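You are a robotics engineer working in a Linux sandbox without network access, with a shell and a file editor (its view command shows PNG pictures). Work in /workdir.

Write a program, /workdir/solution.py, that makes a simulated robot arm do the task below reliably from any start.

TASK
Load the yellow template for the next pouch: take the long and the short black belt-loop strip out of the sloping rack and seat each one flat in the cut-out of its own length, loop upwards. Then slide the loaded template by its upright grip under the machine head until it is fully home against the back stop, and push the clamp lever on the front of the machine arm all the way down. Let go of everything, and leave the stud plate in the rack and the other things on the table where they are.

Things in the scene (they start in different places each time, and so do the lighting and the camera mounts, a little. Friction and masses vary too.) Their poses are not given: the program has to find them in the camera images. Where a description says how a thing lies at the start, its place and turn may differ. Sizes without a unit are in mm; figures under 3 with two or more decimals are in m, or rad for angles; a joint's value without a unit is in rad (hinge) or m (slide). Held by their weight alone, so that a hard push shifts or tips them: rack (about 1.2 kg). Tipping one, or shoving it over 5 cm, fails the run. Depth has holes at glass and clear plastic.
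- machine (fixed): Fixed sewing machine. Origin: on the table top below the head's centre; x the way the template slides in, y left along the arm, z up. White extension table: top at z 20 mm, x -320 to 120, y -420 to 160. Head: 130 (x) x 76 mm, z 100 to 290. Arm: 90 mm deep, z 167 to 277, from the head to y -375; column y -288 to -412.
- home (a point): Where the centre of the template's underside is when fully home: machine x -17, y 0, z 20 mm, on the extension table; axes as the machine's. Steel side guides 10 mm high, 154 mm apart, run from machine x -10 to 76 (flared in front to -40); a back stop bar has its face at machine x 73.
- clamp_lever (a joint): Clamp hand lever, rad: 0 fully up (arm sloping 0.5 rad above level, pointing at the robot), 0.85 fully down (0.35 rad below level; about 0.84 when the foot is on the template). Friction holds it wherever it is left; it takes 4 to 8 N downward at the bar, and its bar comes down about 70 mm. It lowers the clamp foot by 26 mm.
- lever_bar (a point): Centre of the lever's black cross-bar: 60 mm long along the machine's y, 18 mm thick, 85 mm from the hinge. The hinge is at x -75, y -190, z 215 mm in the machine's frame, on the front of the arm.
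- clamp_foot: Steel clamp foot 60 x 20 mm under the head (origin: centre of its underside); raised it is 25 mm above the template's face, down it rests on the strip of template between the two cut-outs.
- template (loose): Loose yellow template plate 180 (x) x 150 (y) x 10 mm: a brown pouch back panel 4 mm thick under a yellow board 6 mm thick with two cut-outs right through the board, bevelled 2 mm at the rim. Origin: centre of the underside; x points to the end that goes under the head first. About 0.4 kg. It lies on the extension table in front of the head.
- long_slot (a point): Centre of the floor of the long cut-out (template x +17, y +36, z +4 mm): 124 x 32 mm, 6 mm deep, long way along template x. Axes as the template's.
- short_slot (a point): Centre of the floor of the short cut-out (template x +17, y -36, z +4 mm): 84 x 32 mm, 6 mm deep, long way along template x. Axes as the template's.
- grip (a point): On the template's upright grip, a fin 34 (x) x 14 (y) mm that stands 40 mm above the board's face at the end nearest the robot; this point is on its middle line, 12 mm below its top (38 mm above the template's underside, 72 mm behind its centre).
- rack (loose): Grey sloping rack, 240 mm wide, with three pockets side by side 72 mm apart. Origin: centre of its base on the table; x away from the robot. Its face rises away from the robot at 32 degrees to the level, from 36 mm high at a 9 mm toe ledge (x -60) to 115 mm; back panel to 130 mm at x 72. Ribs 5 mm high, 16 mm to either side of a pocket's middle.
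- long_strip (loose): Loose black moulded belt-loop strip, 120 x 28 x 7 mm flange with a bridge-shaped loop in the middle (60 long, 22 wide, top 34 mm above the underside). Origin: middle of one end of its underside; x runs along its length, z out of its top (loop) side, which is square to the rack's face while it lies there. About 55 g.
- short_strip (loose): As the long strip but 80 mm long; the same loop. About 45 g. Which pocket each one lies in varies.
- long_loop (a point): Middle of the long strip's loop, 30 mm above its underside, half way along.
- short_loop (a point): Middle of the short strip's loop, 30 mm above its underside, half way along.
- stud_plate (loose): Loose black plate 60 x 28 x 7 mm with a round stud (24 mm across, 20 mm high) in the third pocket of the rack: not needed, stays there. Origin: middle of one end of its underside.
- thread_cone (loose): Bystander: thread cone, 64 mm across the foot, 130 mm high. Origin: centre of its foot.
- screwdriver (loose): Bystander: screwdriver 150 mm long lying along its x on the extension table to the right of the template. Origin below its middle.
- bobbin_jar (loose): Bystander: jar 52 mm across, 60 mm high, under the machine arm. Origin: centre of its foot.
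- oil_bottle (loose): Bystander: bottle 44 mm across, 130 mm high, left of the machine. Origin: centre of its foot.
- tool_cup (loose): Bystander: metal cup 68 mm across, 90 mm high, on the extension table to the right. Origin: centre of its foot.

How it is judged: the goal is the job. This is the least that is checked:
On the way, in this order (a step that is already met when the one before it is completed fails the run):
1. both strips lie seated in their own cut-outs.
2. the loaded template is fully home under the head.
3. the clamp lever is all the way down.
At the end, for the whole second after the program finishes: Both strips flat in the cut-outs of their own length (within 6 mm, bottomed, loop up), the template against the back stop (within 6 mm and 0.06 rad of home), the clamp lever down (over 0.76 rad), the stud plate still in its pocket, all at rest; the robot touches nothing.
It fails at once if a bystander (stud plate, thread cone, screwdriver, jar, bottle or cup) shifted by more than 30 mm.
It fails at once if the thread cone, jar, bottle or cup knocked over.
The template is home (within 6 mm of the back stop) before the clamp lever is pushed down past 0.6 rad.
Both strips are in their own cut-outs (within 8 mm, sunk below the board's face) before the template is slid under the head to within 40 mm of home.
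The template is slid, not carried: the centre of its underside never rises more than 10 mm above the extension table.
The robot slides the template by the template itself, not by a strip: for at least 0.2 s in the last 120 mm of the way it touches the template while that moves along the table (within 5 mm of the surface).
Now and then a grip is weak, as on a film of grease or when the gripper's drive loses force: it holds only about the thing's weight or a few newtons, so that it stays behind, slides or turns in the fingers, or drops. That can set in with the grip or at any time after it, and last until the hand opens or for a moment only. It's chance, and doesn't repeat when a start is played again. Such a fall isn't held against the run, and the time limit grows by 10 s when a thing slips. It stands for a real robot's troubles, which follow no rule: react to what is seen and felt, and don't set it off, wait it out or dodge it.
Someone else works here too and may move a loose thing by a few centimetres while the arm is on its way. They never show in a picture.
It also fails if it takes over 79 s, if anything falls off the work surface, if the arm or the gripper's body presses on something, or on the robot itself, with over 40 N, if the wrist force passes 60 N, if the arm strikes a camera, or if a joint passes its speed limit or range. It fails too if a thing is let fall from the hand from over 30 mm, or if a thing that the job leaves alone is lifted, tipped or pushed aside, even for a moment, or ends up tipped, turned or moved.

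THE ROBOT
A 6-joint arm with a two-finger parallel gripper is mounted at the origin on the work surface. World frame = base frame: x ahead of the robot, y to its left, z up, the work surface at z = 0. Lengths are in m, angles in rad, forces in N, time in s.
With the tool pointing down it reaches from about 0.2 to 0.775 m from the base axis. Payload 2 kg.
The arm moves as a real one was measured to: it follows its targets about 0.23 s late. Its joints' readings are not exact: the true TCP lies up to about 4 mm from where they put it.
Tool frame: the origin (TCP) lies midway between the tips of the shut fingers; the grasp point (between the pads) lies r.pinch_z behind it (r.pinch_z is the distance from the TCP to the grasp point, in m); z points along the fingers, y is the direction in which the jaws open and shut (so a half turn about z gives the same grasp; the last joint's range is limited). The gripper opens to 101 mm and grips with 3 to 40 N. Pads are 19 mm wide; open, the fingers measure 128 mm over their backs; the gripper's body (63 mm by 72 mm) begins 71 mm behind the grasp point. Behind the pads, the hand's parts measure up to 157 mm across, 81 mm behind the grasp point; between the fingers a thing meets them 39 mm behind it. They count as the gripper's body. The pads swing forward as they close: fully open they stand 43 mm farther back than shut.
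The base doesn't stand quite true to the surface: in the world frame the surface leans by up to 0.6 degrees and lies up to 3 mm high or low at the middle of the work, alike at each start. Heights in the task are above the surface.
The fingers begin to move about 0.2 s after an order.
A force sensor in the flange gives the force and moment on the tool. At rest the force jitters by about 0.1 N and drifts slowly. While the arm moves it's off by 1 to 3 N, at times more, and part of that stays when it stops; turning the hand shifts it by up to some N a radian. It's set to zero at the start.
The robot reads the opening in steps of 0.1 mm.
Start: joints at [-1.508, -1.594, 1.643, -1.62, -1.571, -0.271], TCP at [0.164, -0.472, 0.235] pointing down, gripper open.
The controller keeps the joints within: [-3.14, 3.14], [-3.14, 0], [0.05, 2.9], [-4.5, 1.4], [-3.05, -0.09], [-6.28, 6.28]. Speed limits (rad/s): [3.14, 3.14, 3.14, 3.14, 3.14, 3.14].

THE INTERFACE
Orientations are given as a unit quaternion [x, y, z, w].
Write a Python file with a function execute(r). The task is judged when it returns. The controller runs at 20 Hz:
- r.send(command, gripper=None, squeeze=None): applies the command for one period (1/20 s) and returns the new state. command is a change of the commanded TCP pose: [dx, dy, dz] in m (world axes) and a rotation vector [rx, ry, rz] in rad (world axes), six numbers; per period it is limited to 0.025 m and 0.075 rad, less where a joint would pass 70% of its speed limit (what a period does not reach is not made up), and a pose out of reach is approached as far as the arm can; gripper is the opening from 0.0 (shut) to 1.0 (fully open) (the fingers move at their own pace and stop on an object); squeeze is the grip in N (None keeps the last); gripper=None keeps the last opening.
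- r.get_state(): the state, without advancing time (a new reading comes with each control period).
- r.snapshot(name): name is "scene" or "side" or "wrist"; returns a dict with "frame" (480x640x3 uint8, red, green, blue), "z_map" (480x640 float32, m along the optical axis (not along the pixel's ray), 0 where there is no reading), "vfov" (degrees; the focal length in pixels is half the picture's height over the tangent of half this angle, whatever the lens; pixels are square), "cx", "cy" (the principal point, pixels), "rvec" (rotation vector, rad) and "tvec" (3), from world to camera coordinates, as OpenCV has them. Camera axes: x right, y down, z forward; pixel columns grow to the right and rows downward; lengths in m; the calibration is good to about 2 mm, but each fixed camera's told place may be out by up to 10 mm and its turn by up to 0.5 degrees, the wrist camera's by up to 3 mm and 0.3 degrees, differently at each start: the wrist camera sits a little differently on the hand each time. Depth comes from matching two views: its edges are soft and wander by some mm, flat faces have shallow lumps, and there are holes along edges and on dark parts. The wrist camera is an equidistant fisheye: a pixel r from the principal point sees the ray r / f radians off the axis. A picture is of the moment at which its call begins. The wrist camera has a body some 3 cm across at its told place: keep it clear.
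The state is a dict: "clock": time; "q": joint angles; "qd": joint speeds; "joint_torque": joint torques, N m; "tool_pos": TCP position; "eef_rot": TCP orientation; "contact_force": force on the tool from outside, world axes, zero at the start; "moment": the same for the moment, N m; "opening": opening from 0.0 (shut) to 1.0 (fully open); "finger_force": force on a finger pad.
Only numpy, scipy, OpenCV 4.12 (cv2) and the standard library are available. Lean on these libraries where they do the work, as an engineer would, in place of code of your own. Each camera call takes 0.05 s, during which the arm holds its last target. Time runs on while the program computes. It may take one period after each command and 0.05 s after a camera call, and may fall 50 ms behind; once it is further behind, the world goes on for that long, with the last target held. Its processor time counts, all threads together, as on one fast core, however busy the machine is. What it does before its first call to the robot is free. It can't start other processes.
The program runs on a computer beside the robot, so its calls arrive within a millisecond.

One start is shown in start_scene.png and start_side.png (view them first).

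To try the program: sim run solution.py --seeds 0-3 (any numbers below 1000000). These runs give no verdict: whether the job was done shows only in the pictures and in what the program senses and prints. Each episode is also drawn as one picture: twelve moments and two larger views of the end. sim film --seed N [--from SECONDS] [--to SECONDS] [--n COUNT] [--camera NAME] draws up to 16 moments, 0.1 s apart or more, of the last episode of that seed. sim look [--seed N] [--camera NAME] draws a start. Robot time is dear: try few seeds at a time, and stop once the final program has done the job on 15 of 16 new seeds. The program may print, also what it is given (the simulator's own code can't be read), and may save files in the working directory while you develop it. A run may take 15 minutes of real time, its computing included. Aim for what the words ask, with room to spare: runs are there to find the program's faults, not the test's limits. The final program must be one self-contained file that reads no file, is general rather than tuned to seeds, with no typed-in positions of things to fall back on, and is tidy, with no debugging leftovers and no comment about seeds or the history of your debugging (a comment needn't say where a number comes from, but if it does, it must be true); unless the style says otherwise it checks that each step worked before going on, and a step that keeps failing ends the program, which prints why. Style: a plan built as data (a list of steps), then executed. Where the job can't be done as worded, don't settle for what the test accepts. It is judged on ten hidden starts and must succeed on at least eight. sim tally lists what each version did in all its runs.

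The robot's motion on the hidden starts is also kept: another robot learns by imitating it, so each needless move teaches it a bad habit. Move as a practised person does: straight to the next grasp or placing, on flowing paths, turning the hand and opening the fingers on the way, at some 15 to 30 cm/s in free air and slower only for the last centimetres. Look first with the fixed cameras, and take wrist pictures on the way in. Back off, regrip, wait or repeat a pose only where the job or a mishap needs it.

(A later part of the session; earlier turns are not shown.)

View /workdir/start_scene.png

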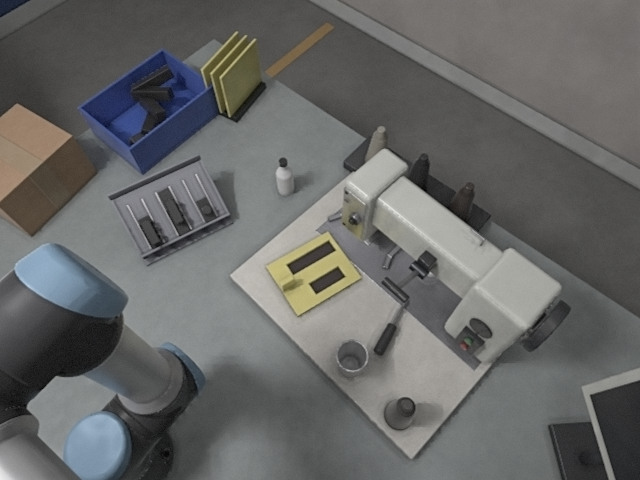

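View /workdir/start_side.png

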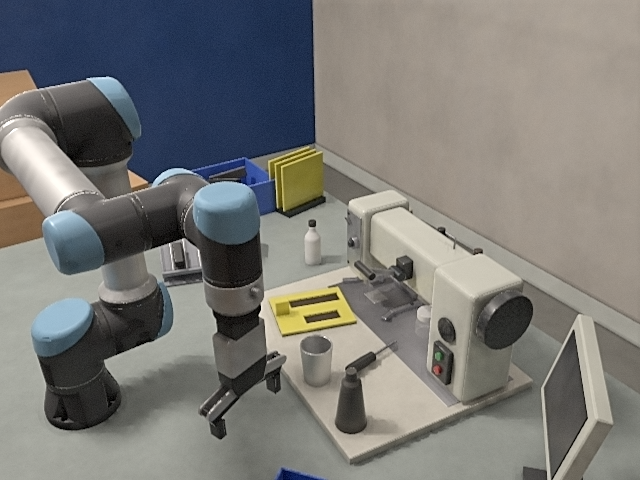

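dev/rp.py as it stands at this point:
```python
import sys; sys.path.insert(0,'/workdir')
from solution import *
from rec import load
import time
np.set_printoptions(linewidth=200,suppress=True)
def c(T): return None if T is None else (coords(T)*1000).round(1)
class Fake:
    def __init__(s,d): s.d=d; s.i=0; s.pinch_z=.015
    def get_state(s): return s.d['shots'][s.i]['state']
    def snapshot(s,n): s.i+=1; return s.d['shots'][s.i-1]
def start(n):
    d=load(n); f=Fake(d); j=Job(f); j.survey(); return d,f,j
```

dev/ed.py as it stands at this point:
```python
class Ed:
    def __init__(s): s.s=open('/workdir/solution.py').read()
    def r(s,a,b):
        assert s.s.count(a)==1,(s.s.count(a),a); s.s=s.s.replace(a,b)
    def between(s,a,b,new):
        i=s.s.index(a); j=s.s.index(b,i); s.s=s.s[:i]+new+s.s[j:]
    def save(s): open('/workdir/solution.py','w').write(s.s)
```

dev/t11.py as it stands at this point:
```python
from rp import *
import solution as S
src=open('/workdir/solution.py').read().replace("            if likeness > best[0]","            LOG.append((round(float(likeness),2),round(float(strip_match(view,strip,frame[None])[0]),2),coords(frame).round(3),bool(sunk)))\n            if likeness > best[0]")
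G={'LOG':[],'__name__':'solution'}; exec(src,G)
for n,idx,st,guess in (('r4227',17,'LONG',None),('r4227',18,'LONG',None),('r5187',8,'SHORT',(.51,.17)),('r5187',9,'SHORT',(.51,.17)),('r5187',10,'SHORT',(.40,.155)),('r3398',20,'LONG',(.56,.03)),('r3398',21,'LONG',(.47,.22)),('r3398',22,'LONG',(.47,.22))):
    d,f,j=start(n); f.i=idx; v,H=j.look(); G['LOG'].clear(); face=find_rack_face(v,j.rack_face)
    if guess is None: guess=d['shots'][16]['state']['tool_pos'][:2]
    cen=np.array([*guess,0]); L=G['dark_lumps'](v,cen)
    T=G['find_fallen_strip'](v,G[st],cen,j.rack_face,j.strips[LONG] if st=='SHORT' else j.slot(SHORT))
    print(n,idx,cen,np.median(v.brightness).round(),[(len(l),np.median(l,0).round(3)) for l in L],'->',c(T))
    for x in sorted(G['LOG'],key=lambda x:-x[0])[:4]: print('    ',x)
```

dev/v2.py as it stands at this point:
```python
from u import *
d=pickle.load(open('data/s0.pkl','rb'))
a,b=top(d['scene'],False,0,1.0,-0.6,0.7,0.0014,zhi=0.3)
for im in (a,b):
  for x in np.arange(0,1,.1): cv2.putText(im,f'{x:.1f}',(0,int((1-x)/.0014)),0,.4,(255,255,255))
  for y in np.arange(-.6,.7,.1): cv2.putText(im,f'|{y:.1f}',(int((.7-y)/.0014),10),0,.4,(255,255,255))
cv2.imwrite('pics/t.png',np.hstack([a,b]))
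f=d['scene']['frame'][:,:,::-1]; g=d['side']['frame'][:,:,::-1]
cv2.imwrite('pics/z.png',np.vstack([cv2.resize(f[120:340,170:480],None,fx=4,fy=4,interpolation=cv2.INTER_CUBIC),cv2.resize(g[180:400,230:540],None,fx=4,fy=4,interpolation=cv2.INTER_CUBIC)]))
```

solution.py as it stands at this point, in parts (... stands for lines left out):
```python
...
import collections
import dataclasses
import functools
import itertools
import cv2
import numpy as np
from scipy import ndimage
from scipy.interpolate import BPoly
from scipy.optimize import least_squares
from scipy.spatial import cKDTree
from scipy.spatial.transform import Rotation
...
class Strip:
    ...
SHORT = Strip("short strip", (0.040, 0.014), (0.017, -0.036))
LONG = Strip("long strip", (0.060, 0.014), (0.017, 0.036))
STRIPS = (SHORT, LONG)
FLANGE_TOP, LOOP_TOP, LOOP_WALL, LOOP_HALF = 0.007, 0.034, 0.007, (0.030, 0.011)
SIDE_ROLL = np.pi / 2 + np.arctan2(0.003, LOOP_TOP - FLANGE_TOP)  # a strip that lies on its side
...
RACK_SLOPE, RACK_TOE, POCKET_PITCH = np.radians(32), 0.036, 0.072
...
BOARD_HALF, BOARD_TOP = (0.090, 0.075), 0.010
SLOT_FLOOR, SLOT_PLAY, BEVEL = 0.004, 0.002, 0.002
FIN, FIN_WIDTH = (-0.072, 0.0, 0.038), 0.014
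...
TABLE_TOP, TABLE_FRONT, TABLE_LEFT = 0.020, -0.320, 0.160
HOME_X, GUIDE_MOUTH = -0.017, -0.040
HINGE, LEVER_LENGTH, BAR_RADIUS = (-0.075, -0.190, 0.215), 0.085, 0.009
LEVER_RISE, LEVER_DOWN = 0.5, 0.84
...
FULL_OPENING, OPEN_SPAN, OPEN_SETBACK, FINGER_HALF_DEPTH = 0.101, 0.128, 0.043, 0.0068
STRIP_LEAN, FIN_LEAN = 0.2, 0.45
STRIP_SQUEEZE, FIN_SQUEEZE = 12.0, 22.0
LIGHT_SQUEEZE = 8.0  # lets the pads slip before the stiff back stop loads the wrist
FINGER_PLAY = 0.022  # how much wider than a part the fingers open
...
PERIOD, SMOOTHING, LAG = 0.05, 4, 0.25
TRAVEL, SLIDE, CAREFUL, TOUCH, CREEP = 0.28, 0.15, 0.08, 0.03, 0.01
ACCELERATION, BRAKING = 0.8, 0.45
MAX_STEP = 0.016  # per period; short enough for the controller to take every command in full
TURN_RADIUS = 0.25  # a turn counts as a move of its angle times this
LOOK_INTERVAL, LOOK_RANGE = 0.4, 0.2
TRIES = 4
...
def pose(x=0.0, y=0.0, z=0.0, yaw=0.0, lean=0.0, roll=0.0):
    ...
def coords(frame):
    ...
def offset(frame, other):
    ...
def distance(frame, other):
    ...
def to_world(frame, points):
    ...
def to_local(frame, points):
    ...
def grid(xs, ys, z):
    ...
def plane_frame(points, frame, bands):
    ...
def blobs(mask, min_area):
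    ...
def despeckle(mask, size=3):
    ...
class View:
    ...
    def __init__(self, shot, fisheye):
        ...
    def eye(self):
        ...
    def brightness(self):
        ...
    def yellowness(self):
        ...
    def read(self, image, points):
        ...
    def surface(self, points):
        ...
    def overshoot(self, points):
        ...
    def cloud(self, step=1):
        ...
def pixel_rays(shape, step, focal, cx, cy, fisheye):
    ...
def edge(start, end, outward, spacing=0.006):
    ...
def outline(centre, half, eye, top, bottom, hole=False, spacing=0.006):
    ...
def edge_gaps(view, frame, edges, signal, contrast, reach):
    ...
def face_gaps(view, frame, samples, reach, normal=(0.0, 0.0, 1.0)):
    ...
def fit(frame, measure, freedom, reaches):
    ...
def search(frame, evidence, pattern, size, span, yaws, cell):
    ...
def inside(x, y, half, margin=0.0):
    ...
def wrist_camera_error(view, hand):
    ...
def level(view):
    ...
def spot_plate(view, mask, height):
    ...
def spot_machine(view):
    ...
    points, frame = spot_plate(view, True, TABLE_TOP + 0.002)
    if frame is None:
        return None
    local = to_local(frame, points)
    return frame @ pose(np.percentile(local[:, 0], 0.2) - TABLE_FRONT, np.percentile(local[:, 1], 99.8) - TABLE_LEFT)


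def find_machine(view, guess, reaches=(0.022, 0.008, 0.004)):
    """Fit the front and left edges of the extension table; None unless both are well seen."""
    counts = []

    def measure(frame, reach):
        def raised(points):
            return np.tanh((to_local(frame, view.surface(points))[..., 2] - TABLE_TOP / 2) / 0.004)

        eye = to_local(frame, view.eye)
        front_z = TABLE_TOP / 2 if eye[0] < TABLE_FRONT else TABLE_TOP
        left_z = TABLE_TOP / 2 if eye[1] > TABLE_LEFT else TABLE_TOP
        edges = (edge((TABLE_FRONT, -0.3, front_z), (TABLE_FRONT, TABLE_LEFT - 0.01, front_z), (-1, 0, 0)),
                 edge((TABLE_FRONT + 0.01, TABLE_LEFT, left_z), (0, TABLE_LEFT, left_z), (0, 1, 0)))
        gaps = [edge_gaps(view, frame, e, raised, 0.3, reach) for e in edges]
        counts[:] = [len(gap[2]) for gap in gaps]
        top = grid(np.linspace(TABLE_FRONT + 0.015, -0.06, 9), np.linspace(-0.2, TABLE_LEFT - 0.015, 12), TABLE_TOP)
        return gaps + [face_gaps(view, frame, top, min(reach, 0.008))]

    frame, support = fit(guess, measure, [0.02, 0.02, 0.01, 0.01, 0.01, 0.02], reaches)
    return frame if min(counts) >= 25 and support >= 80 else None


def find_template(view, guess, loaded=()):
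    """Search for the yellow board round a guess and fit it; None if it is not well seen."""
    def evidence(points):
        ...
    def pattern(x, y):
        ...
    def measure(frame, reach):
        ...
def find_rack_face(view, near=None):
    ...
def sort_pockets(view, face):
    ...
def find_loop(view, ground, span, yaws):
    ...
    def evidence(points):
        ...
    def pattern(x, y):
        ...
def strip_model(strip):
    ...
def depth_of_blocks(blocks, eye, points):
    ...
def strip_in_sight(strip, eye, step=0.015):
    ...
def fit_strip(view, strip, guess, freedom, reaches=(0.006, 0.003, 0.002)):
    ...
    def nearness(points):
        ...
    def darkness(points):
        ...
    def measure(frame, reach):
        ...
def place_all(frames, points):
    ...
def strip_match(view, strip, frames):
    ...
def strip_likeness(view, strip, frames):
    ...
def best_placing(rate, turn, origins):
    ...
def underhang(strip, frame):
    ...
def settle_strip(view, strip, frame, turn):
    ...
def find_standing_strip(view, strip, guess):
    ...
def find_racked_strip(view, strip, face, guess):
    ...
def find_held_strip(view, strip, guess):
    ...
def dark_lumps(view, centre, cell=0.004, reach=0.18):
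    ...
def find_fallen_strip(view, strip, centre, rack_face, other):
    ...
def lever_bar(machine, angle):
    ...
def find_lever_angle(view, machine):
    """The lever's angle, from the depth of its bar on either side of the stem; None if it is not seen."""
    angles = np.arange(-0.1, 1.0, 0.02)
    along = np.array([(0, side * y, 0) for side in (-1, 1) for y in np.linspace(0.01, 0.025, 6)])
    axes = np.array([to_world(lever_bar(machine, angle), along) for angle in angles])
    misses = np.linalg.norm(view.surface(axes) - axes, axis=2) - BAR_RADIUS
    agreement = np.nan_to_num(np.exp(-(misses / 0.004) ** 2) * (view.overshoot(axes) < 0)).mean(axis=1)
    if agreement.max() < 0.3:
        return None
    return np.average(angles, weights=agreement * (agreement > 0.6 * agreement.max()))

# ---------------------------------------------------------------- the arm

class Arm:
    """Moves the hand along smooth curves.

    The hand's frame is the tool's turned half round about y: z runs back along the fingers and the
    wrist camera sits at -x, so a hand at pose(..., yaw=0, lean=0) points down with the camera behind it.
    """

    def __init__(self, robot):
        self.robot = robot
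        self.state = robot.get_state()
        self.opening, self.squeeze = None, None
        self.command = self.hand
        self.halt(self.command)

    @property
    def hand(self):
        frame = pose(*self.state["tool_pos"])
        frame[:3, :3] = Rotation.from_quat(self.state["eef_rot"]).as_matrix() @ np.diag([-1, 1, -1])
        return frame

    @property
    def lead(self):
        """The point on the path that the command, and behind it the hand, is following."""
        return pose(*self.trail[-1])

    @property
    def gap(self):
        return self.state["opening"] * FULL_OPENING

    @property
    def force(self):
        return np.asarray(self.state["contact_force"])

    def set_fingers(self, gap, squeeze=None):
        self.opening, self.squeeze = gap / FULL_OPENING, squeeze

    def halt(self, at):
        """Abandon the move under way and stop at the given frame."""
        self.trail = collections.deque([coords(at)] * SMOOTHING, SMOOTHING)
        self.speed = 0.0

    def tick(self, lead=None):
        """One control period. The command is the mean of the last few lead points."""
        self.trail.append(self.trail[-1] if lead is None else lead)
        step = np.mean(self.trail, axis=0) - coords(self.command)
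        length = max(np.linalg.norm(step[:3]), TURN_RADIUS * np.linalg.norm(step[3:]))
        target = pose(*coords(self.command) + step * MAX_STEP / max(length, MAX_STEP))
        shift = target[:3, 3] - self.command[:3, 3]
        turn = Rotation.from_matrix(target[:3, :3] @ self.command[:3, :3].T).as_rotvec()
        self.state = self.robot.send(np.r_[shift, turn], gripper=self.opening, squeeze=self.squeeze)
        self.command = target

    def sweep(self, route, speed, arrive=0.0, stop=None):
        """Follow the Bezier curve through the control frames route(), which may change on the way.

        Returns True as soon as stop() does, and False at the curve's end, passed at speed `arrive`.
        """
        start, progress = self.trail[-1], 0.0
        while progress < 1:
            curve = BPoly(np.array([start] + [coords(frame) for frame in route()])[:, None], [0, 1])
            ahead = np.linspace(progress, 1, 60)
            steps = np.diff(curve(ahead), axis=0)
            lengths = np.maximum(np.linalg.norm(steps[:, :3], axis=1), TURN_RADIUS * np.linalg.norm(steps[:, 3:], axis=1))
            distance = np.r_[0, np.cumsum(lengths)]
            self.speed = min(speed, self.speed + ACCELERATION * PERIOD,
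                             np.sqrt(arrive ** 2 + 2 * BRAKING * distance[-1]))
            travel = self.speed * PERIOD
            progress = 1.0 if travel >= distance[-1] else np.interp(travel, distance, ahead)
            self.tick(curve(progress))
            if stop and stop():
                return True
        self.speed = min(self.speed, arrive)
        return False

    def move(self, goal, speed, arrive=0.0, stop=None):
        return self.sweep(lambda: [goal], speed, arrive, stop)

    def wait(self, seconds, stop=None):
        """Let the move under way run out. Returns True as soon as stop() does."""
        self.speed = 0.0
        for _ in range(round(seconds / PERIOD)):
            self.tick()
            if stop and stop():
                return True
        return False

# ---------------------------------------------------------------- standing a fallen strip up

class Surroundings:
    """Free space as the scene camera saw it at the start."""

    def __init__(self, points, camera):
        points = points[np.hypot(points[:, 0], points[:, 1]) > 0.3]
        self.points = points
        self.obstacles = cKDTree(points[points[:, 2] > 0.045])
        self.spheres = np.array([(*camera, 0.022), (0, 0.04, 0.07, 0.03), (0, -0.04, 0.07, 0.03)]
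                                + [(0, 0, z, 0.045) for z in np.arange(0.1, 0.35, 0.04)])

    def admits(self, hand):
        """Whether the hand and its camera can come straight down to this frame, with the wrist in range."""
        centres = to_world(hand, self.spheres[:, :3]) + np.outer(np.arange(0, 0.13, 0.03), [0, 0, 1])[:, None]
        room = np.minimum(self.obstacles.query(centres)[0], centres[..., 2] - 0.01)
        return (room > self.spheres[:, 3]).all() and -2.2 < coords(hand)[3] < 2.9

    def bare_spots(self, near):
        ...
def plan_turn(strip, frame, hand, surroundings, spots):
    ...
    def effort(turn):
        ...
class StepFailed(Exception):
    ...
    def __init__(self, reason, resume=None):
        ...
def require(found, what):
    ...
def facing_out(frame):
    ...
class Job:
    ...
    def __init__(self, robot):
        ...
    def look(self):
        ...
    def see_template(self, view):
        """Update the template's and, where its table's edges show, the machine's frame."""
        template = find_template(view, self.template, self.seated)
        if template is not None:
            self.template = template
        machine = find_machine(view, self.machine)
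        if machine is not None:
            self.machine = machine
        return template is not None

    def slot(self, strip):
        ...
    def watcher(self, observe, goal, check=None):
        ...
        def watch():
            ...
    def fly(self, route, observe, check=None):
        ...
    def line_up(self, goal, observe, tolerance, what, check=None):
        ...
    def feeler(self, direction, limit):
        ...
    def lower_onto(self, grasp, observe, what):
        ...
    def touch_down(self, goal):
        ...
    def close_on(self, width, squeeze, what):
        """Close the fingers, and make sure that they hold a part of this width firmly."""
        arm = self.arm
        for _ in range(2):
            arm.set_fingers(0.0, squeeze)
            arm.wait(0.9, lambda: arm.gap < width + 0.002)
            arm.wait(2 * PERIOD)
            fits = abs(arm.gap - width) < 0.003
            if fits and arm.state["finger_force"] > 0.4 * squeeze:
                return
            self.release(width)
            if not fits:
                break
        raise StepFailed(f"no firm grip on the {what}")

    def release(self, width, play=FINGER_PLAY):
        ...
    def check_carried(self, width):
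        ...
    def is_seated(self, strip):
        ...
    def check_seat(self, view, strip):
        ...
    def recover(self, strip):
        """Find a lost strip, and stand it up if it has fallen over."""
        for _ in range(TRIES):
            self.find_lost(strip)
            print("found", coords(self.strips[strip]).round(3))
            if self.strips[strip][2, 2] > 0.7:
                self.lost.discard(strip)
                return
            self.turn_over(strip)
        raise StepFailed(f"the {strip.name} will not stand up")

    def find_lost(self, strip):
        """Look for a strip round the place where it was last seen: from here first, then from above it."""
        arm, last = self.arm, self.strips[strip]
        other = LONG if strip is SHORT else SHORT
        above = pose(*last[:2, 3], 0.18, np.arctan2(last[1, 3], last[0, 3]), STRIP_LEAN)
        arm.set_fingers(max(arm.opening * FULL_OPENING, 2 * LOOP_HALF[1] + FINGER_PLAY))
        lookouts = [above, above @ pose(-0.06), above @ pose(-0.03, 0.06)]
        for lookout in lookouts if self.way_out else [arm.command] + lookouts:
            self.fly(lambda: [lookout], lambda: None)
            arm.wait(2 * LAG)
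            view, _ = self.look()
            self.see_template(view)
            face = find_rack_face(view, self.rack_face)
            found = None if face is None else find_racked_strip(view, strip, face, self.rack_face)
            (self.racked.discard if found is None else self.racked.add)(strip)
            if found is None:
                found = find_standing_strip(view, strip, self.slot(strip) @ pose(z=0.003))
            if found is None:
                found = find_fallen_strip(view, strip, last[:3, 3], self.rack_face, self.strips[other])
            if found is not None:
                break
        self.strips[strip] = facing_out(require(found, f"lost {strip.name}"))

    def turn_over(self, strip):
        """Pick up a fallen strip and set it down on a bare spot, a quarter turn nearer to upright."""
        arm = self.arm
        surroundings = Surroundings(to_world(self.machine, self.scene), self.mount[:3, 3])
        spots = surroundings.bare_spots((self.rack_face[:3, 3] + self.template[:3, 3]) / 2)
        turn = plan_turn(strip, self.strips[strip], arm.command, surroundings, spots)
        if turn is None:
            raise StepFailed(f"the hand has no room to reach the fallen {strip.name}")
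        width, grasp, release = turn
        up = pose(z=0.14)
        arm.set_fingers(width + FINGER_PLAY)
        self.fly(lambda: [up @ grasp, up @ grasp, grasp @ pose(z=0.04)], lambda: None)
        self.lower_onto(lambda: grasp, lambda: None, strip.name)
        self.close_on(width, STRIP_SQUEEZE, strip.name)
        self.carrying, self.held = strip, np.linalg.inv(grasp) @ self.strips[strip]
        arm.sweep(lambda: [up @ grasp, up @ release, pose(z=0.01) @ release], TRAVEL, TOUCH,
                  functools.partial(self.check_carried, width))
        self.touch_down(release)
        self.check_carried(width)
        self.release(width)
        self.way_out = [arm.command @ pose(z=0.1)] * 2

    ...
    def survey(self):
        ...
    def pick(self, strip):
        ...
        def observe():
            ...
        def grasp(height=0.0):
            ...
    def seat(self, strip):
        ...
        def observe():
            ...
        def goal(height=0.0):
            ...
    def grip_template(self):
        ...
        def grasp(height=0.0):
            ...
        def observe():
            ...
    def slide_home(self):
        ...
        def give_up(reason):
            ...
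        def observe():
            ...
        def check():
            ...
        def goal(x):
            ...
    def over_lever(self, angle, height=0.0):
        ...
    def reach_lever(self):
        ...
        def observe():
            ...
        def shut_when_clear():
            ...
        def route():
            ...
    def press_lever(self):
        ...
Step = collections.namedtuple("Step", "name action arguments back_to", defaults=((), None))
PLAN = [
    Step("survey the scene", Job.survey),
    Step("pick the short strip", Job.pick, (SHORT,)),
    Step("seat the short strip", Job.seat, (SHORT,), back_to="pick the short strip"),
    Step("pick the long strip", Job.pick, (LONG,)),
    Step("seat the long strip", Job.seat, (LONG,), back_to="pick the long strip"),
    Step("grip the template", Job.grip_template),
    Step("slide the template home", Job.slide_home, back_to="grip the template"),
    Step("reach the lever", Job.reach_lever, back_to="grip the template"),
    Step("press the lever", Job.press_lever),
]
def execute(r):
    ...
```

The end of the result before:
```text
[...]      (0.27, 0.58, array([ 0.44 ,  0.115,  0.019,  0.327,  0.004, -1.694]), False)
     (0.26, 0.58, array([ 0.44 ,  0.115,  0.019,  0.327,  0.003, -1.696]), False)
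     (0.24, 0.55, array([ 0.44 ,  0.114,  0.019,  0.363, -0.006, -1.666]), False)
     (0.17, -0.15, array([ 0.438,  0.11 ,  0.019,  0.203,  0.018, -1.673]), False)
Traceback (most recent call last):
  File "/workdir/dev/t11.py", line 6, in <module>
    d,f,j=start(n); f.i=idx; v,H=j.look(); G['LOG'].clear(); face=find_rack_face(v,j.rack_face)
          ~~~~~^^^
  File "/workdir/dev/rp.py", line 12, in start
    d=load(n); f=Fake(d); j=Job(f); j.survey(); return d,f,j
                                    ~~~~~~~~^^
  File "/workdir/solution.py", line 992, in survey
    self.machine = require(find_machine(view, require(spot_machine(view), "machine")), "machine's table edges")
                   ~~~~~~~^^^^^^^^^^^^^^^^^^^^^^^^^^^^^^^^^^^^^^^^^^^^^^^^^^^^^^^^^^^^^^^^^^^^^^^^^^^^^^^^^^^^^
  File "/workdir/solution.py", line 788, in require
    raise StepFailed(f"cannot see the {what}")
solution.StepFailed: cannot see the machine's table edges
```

```bash
cd /workdir; wc solution.py; grep -n "^def \|^class \|^# ---" solution.py | head -70; cat > dev/t12.py <<'E'
from rp import *
import glob,pickle
src=open('/workdir/solution.py').read().replace("    return frame if min(counts)","    print('   ',counts,support,(offset(guess,frame)*1000).round(1))\n    return frame if min(counts)")
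G={'__name__':'solution'}; exec(src,G)
ims=[]
for f in sorted(glob.glob('data/r*/00[1-5].pkl')):
    s=pickle.load(open(f,'rb'))
    if s['name']!='scene': continue
    v=View(s,False); level(v); g=spot_machine(v); print(f,c(g)); G['find_machine'](v,g)
    if '5187' in f:
        P=v.cloud(); m=blobs(despeckle(np.abs(P[...,2]-.022)<.01,5),500)[0]; im=s['frame'][...,::-1].copy(); im[m,1]=255; ims.append(im)
cv2.imwrite('pics/z.png',np.hstack(ims))
E
python3 dev/t12.py
```

View /workdir/pics/z.png

```text
 1237  6911 59378 solution.py
24:class Strip:
67:# ---------------------------------------------------------------- geometry
69:def pose(x=0.0, y=0.0, z=0.0, yaw=0.0, lean=0.0, roll=0.0):
77:def coords(frame):
83:def offset(frame, other):
88:def distance(frame, other):
92:def to_world(frame, points):
96:def to_local(frame, points):
100:def grid(xs, ys, z):
105:def plane_frame(points, frame, bands):
118:def blobs(mask, min_area):
125:def despeckle(mask, size=3):
128:# ---------------------------------------------------------------- cameras
130:class View:
186:def pixel_rays(shape, step, focal, cx, cy, fisheye):
192:# ---------------------------------------------------------------- model fitting
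194:def edge(start, end, outward, spacing=0.006):
203:def outline(centre, half, eye, top, bottom, hole=False, spacing=0.006):
215:def edge_gaps(view, frame, edges, signal, contrast, reach):
233:def face_gaps(view, frame, samples, reach, normal=(0.0, 0.0, 1.0)):
242:def fit(frame, measure, freedom, reaches):
262:def search(frame, evidence, pattern, size, span, yaws, cell):
283:def inside(x, y, half, margin=0.0):
286:# ---------------------------------------------------------------- finding things
288:def wrist_camera_error(view, hand):
304:def level(view):
312:def spot_plate(view, mask, height):
323:def spot_machine(view):
332:def find_machine(view, guess, reaches=(0.022, 0.008, 0.004)):
354:def find_template(view, guess, loaded=()):
384:def find_rack_face(view, near=None):
419:def sort_pockets(view, face):
430:def find_loop(view, ground, span, yaws):
443:def strip_model(strip):
460:def depth_of_blocks(blocks, eye, points):
468:def strip_in_sight(strip, eye, step=0.015):
484:def fit_strip(view, strip, guess, freedom, reaches=(0.006, 0.003, 0.002)):
502:def place_all(frames, points):
506:def strip_match(view, strip, frames):
514:def strip_likeness(view, strip, frames):
523:def best_placing(rate, turn, origins):
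531:def underhang(strip, frame):
537:def settle_strip(view, strip, frame, turn):
543:def find_standing_strip(view, strip, guess):
549:def find_racked_strip(view, strip, face, guess):
559:def find_held_strip(view, strip, guess):
572:def dark_lumps(view, centre, cell=0.004, reach=0.18):
589:def find_fallen_strip(view, strip, centre, rack_face, other):
615:def lever_bar(machine, angle):
621:def find_lever_angle(view, machine):
632:# ---------------------------------------------------------------- the arm
634:class Arm:
720:# ---------------------------------------------------------------- standing a fallen strip up
722:class Surroundings:
746:def plan_turn(strip, frame, hand, surroundings, spots):
776:# ---------------------------------------------------------------- the job
778:class StepFailed(Exception):
786:def require(found, what):
792:def facing_out(frame):
797:class Job:
1203:# ---------------------------------------------------------------- the plan
1220:def execute(r):
data/r1840/001.pkl [717.2 -97.7   0.  -27.4  -0.    0. ]
    [72, 38] 100 [-1.2  0.5  1.9  4.4  4.7 -6.7]
data/r2762/001.pkl [718.4 -73.4   0.  -72.3  -0.    0. ]
    [74, 38] 95 [-1.1  1.2 -0.9 10.1 -2.9 -0.5]
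data/r3398/001.pkl [717.4 -36.7   0.  -56.7  -0.    0. ]
    [70, 48] 107 [-1.  -0.7  0.9  7.3  1.2 -0.2]
data/r4227/001.pkl [723.8 -80.8   0.   45.8  -0.    0. ]
    [66, 48] 85 [ 0.8 -2.1  4.1 -2.8 24.7  5.6]
data/r4920/001.pkl [678.2 -91.5   0.    5.3  -0.    0. ]
    [74, 47] 113 [-1.3 -0.8 -1.3  8.8 -6.   2.1]
data/r5187/001.pkl [740.3  -6.1   0.  -61.6  -0.    0. ]
    [60, 14] 72 [ -2.2  29.1   2.5  22.7  14.1 -35.7]
data/r5187/003.pkl [734.7 -87.5   0.  -56.3  -0.    0. ]
    [66, 42] 91 [-0.8 -2.4 -0.9  6.3 -5.   3.6]
data/r6068/001.pkl [709.3 -46.1   0.  -68.4  -0.    0. ]
    [72, 44] 97 [ 0.5 -3.8  1.6 -4.4  3.7  0.2]
data/r8454/001.pkl [724.8 -46.5   0.  -26.9  -0.    0. ]
    [71, 44] 104 [ 0.2  1.3 -0.8  1.5 -1.5 -3. ]
data/r9074/001.pkl [696.2 -66.1   0.   34.8  -0.    0. ]
    [74, 48] 103 [-0.1  0.8  1.9 14.   6.8  1.7]
```

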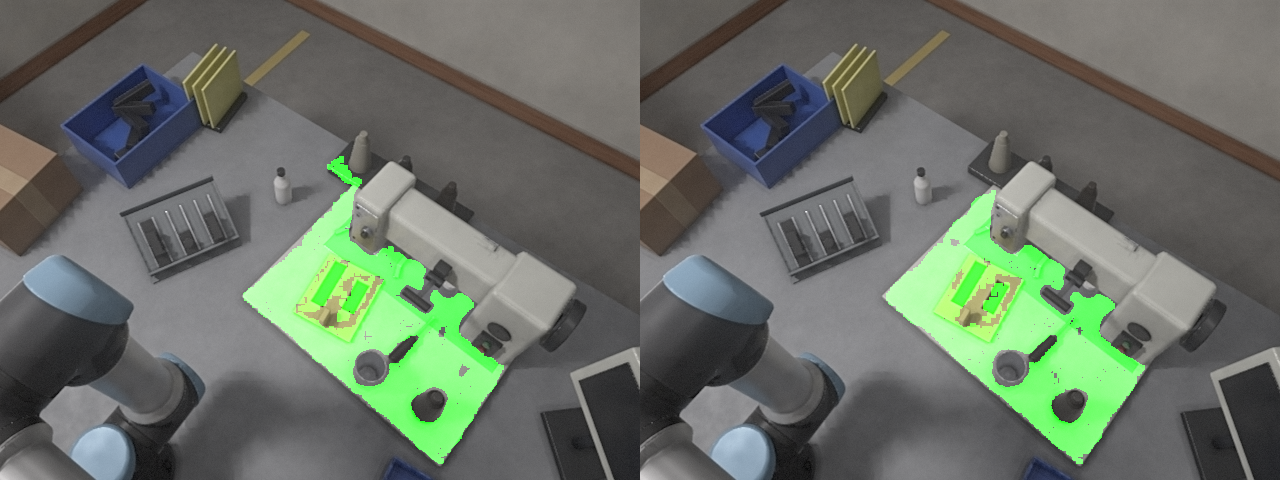

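```bash
cd /workdir/dev; python3 - <<'E'
from ed import Ed
e=Ed()
e.between('def spot_machine','def find_machine','''def spot_machine(view):
    """The machine's rough pose, from the front part of its extension table, which stands free."""
    points, frame = spot_plate(view, True, TABLE_TOP + 0.002)
    if frame is not None:
        front = to_local(frame, points)[:, 0].min()
        points, frame = spot_plate(view, to_local(frame, view.cloud())[..., 0] < front + 0.3, TABLE_TOP + 0.002)
    if frame is None:
        return None
    local = to_local(frame, points)
    return frame @ pose(np.percentile(local[:, 0], 0.2) - TABLE_FRONT, np.percentile(local[:, 1], 99.8) - TABLE_LEFT)


''')
e.r('support >= 80','support >= 50')
e.r('def find_machine(view, guess, reaches=(0.022, 0.008, 0.004)):','def find_machine(view, guess):')
e.r('0.01, 0.01, 0.02], reaches)','0.01, 0.01, 0.02], (0.022, 0.008, 0.004))')
e.between('def dark_lumps','def lever_bar','''def over_rack(rack_face, points):
    local = to_local(rack_face, points)
    return inside(local[..., 0] - 0.07, local[..., 1], (0.085, 0.13))


def find_lumps(view, centre, rack_face, surroundings, cell=0.004, reach=0.2):
    """Things round `centre` that stand out and are new, or dark on the rack: the ground points under each."""
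    ticks = np.arange(-reach, reach, cell)
    cells = grid(centre[0] + ticks, centre[1] + ticks, np.nan)
    points = view.cloud().reshape(-1, 3)
    points = points[(np.abs(points[:, :2] - centre[:2]) < reach - cell).all(axis=1) & (points[:, 2] < 0.14)]
    index = np.rint((points[:, :2] - cells[0, 0, :2]) / cell).astype(int)
    np.fmax.at(cells[..., 2], tuple(index.T), points[:, 2])
    unseen = np.isnan(cells[..., 2])
    cells[..., 2] = cells[..., 2][tuple(ndimage.distance_transform_edt(unseen, return_indices=True)[1])]
    dark = view.read(view.brightness, cells) < 0.75 * np.median(view.brightness)
    odd = np.where(over_rack(rack_face, cells), dark, surroundings.is_new(cells))
    ground = ndimage.grey_opening(cells[..., 2], 12)
    lumps = ndimage.binary_dilation(odd & ~unseen & (cells[..., 2] > ground + 0.011))
    cells[..., 2] = ground
    return [cells[lump] for lump in blobs(lumps, 60)]


def find_fallen_strip(view, strip, lumps, rack_face, other):
    """The strip, lying any way up, that one of the lumps is most like; None if none is like enough."""
    rate = functools.partial(strip_likeness, view, strip)
    body = pose(z=LOOP_TOP / 2)
    best = 0.0, None
    for lump in lumps:
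        middle = np.median(lump, axis=0)
        if over_rack(rack_face, middle):
            ground, enough = rack_face @ pose(z=0.002), 0.5
        else:
            ground, enough = pose(z=middle[2]), 0.25
        spots = to_local(ground, lump[::1 + len(lump) // 250]) * [1, 1, 0]
        starts = []
        for roll, yaw in itertools.product((0, SIDE_ROLL, -SIDE_ROLL, np.pi), np.arange(0, np.pi, np.pi / 16)):
            rest = pose(yaw=yaw, roll=roll)
            origins = spots + [0, 0, underhang(strip, rest)]
            starts.append(best_placing(rate, ground @ rest, to_world(ground, origins)))
        for _, start in sorted(starts, key=lambda start: -start[0])[:8]:
            freedom = [0.01, 0.01, 0.01, 0.1, 0.1, 0.15]
            frame, match = fit_strip(view, strip, start, freedom, (0.008, 0.005, 0.003, 0.002))
            lying = np.linalg.inv(ground) @ frame
            sunk = lying[2, 3] - underhang(strip, lying) < -0.012
            likeness = rate(frame[None])[0]
            plausible = match > 0.3 and not sunk and distance(frame @ body, other @ body) > 0.03
            if plausible and likeness > max(enough, best[0]):
                best = likeness, frame
    return best[1]


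''')
e.r('''        self.points = points
        self.obstacles''','''        self.points = points
        self.surfaces = cKDTree(points)
        self.obstacles''')
e.r('''    def admits(self''','''    def is_new(self, points):
        return self.surfaces.query(points, distance_upper_bound=0.02)[0] > 0.009

    def admits(self''')
e.r('"""Free space as the scene camera saw it at the start."""','"""What stood where, and what space was free, when the scene camera looked at the start."""')
e.r('''        for _ in range(TRIES):
            self.find_lost(strip)
''','''        surroundings = Surroundings(to_world(self.machine, self.scene), self.mount[:3, 3])
        for _ in range(TRIES):
            self.find_lost(strip, surroundings)
''')
e.r('            self.turn_over(strip)\n','            self.turn_over(strip, surroundings)\n')
e.r('def find_lost(self, strip):','def find_lost(self, strip, surroundings):')
e.r('def turn_over(self, strip):','def turn_over(self, strip, surroundings):')
e.r('''        arm = self.arm
        surroundings = Surroundings(to_world(self.machine, self.scene), self.mount[:3, 3])
        spots''','''        arm = self.arm
        spots''')
e.r('''                found = find_fallen_strip(view, strip, last[:3, 3], self.rack_face, self.strips[other])''','''                lumps = find_lumps(view, last[:3, 3], self.rack_face, surroundings)
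                found = find_fallen_strip(view, strip, lumps, self.rack_face, self.strips[other])''')
e.r('np.arctan2(last[1, 3], last[0, 3]), STRIP_LEAN)','np.arctan2(last[1, 3], last[0, 3]), STRIP_LEAN / 2)')
e.r('[above, above @ pose(-0.06), above @ pose(-0.03, 0.06)]','[above @ pose(-0.04), above @ pose(-0.1), above @ pose(-0.02, 0.07)]')
e.save()
E
cd ..; cat > dev/t11.py <<'E'
from rp import *
src=open('/workdir/solution.py').read().replace("            if plausible and","            LOG.append((round(float(likeness),2),round(float(match),2),coords(frame).round(3),bool(plausible)))\n            if plausible and")
G={'LOG':[],'__name__':'solution'}; exec(src,G)
for n,idx,st,guess in (('r4227',15,'LONG',(.53,.19)),('r4227',17,'LONG',(.53,.19)),('r4227',18,'LONG',(.53,.19)),('r5187',8,'SHORT',(.51,.17)),('r5187',9,'SHORT',(.51,.17)),('r5187',10,'SHORT',(.40,.155)),('r3398',19,'LONG',(.56,.03)),('r3398',20,'LONG',(.56,.03)),('r3398',21,'LONG',(.47,.22)),('r3398',22,'LONG',(.47,.22)),('r3398',20,'LONG',(.56,-.22))):
    d,f,j=start(n)
    for i,s in enumerate(d['shots'][:idx]):
        if s['tag'][:4]=='seat' and i>idx-6: f.i=i; j.see_template(j.look()[0])
        if s['tag']=='picks' and i<7 and i>3: f.i=i; F=find_rack_face(j.look()[0],j.rack_face); j.rack_face=F if F is not None else j.rack_face
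    f.i=idx; v,H=j.look(); G['LOG'].clear(); t0=time.time()
    su=Surroundings(to_world(j.machine,j.scene),j.mount[:3,3])
    cen=np.array([*guess,0]); L=G['find_lumps'](v,cen,j.rack_face,su)
    T=G['find_fallen_strip'](v,G[st],L,j.rack_face,j.strips[LONG] if st=='SHORT' else j.slot(SHORT))
    print(n,idx,[(len(l),np.median(l,0).round(3)) for l in L],'->',c(T),round(time.time()-t0,2))
    for x in sorted(G['LOG'],key=lambda x:-x[0])[:12:3]: print('    ',x)
E
python3 dev/t11.py
```

```text
r4227 15 [(216, array([0.454, 0.138, 0.007])), (161, array([0.678, 0.138, 0.008])), (128, array([0.666, 0.266, 0.116]))] -> [ 690.9  276.3  152.1  620.5  -36.1 2869.9] 0.84
     (0.25, 0.55, array([ 0.691,  0.276,  0.152,  0.62 , -0.036,  2.87 ]), True)
     (0.21, 0.36, array([ 0.44 ,  0.113,  0.02 ,  0.334, -0.   , -1.69 ]), True)
     (0.15, -0.03, array([0.457, 0.154, 0.016, 0.358, 0.168, 1.437]), False)
     (0.12, 0.11, array([ 0.699,  0.26 ,  0.127,  0.62 , -0.131, -1.596]), False)
r4227 17 [(334, array([0.646, 0.15 , 0.013])), (291, array([0.438, 0.13 , 0.006]))] -> [  440.5   113.6    19.9   334.      2.3 -1708.5] 0.78
     (0.42, 0.57, array([ 0.44 ,  0.114,  0.02 ,  0.334,  0.002, -1.709]), True)
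     (0.33, 0.29, array([ 0.442,  0.11 ,  0.024,  0.335,  0.059, -2.031]), False)
     (0.11, -0.36, array([ 0.439,  0.138,  0.013,  3.104, -0.053, -1.245]), False)
     (0.06, 0.02, array([ 0.578,  0.178,  0.014,  2.654, -0.207, -0.078]), False)
r4227 18 [(265, array([0.438, 0.13 , 0.005])), (207, array([0.694, 0.15 , 0.039])), (101, array([0.602, 0.326, 0.113]))] -> [  439.5   114.6    19.3   325.9     3.7 -1693.8] 0.84
     (0.27, 0.58, array([ 0.44 ,  0.115,  0.019,  0.326,  0.004, -1.694]), True)
     (0.14, -0.24, array([ 0.439,  0.109,  0.021,  0.228,  0.02 , -1.722]), False)
     (0.06, -0.84, array([ 0.439,  0.157,  0.018,  2.861,  0.002, -1.651]), False)
     (0.06, 0.17, array([0.614, 0.31 , 0.13 , 2.359, 0.006, 1.401]), False)
r5187 8 [(309, array([0.498, 0.11 , 0.009])), (140, array([0.666, 0.166, 0.007]))] -> [ 490.   100.4   38.  2364.8 -104.3 2251.4] 0.47
     (0.83, 0.93, array([ 0.49 ,  0.1  ,  0.038,  2.365, -0.104,  2.251]), True)
     (0.3, 0.66, array([0.491, 0.101, 0.04 , 2.187, 0.118, 2.221]), True)
     (0.17, 0.46, array([ 0.505,  0.126,  0.016,  2.406, -0.158, -0.817]), True)
     (0.03, -0.3, array([0.708, 0.161, 0.03 , 2.328, 0.021, 1.564]), False)
r5187 9 [(271, array([0.522, 0.126, 0.006])), (238, array([0.64 , 0.162, 0.007])), (139, array([0.382, 0.314, 0.073])), (132, array([0.538, 0.346, 0.115])), (68, array([0.606, 0.278, 0.012]))] -> [ 517.3  127.6   39.3 2334.6  -12.2 3106.4] 1.1
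     (0.95, 0.76, array([ 0.517,  0.128,  0.039,  2.335, -0.012,  3.106]), True)
     (0.75, 0.61, array([0.389, 0.326, 0.07 , 1.13 , 0.568, 0.001]), False)
     (0.73, 0.59, array([ 0.389,  0.326,  0.07 , -2.013, -0.573,  0.002]), False)
     (0.57, 0.5, array([ 0.511,  0.134,  0.039,  2.334, -0.013,  3.106]), True)
r5187 10 [(229, array([0.408, 0.159, 0.005])), (175, array([0.384, 0.323, 0.079])), (151, array([0.532, 0.175, 0.007])), (101, array([0.44 , 0.251, 0.053]))] -> [ 398.   171.5   19.8  395.8   -0.  1716.8] 0.9
     (0.65, 0.23, array([0.385, 0.316, 0.105, 1.145, 0.554, 3.094]), False)
     (0.59, -0.24, array([0.374, 0.293, 0.089, 1.135, 0.572, 3.05 ]), False)
     (0.49, 0.54, array([0.398, 0.172, 0.02 , 0.395, 0.001, 1.717]), True)
     (0.45, 0.21, array([ 0.382,  0.31 ,  0.061,  1.226,  0.56 , -0.05 ]), False)
r3398 19 [(1488, array([0.604, 0.01 , 0.03 ])), (84, array([ 0.488, -0.022,  0.035]))] -> None 0.57
     (0.59, 0.8, array([ 0.574, -0.04 ,  0.029,  0.146,  0.022,  0.015]), False)
     (0.59, 0.81, array([ 0.574, -0.04 ,  0.029,  0.147,  0.022,  0.015]), False)
     (0.18, 0.24, array([ 0.571, -0.023,  0.029,  0.91 ,  0.023, -0.013]), False)
     (0.13, -0.34, array([ 0.515, -0.022,  0.044,  1.672,  0.014,  1.533]), False)
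r3398 20 [(528, array([ 0.624, -0.002,  0.034])), (290, array([0.66 , 0.142, 0.018])), (173, array([ 0.58 , -0.042,  0.036])), (69, array([ 0.488, -0.018,  0.034])), (68, array([ 0.722, -0.086,  0.028]))] -> [ 567.9   21.2   45.7  131.9   12.6 1574.5] 1.13
     (0.55, 0.75, array([0.568, 0.021, 0.046, 0.132, 0.013, 1.574]), True)
     (0.27, 0.43, array([ 0.572, -0.01 ,  0.043,  0.122,  0.011, -1.371]), True)
     (0.12, -0.5, array([ 0.6  , -0.026,  0.049,  1.048, -0.044, -1.706]), False)
     (0.11, -0.55, array([ 0.587, -0.033,  0.049,  0.498, -0.011, -1.691]), False)
r3398 21 [(275, array([0.482, 0.208, 0.004])), (113, array([0.63 , 0.184, 0.006]))] -> [ 472.4  220.9   18.3  436.     9.2 1685.6] 0.52
     (0.39, 0.53, array([0.472, 0.221, 0.018, 0.436, 0.009, 1.686]), True)
     (0.19, 0.38, array([ 0.485,  0.193,  0.011,  0.425,  0.01 , -1.249]), True)
     (0.09, -0.18, array([ 0.479,  0.185,  0.012,  0.201, -0.011, -1.667]), False)
     (0.05, -0.3, array([0.646, 0.17 , 0.009, 0.537, 0.112, 1.332]), False)
r3398 22 [(301, array([0.486, 0.208, 0.005])), (217, array([0.438, 0.364, 0.012])), (98, array([0.562, 0.16 , 0.006])), (77, array([0.642, 0.244, 0.007]))] -> [ 472.9  220.6   18.7  434.7    7.9 1677.3] 0.96
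     (0.27, 0.47, array([0.473, 0.221, 0.019, 0.435, 0.008, 1.677]), True)
     (0.21, 0.41, array([ 0.485,  0.193,  0.012,  0.425,  0.007, -1.257]), True)
     (0.13, -0.21, array([0.553, 0.255, 0.015, 2.138, 0.121, 1.845]), False)
     (0.11, -0.13, array([0.526, 0.234, 0.   , 0.385, 0.063, 0.079]), False)
r3398 20 [(208, array([ 0.448, -0.22 ,  0.064])), (198, array([ 0.736, -0.244,  0.029])), (193, array([ 0.708, -0.052,  0.028])), (176, array([ 0.578, -0.044,  0.035])), (168, array([ 0.576, -0.228,  0.026])), (152, array([ 0.7  , -0.328,  0.028]))] -> None 1.68
     (0.29, 0.16, array([ 0.568, -0.214,  0.04 , -0.04 , -0.148,  2.098]), False)
     (0.15, 0.12, array([ 0.572, -0.217,  0.037, -0.099, -0.211,  1.723]), False)
     (0.14, -0.12, array([ 0.544, -0.239,  0.046,  0.081, -0.17 , -2.257]), False)
     (0.07, 0.08, array([ 0.73 , -0.275,  0.021,  1.524, -0.02 ,  0.02 ]), False)
```

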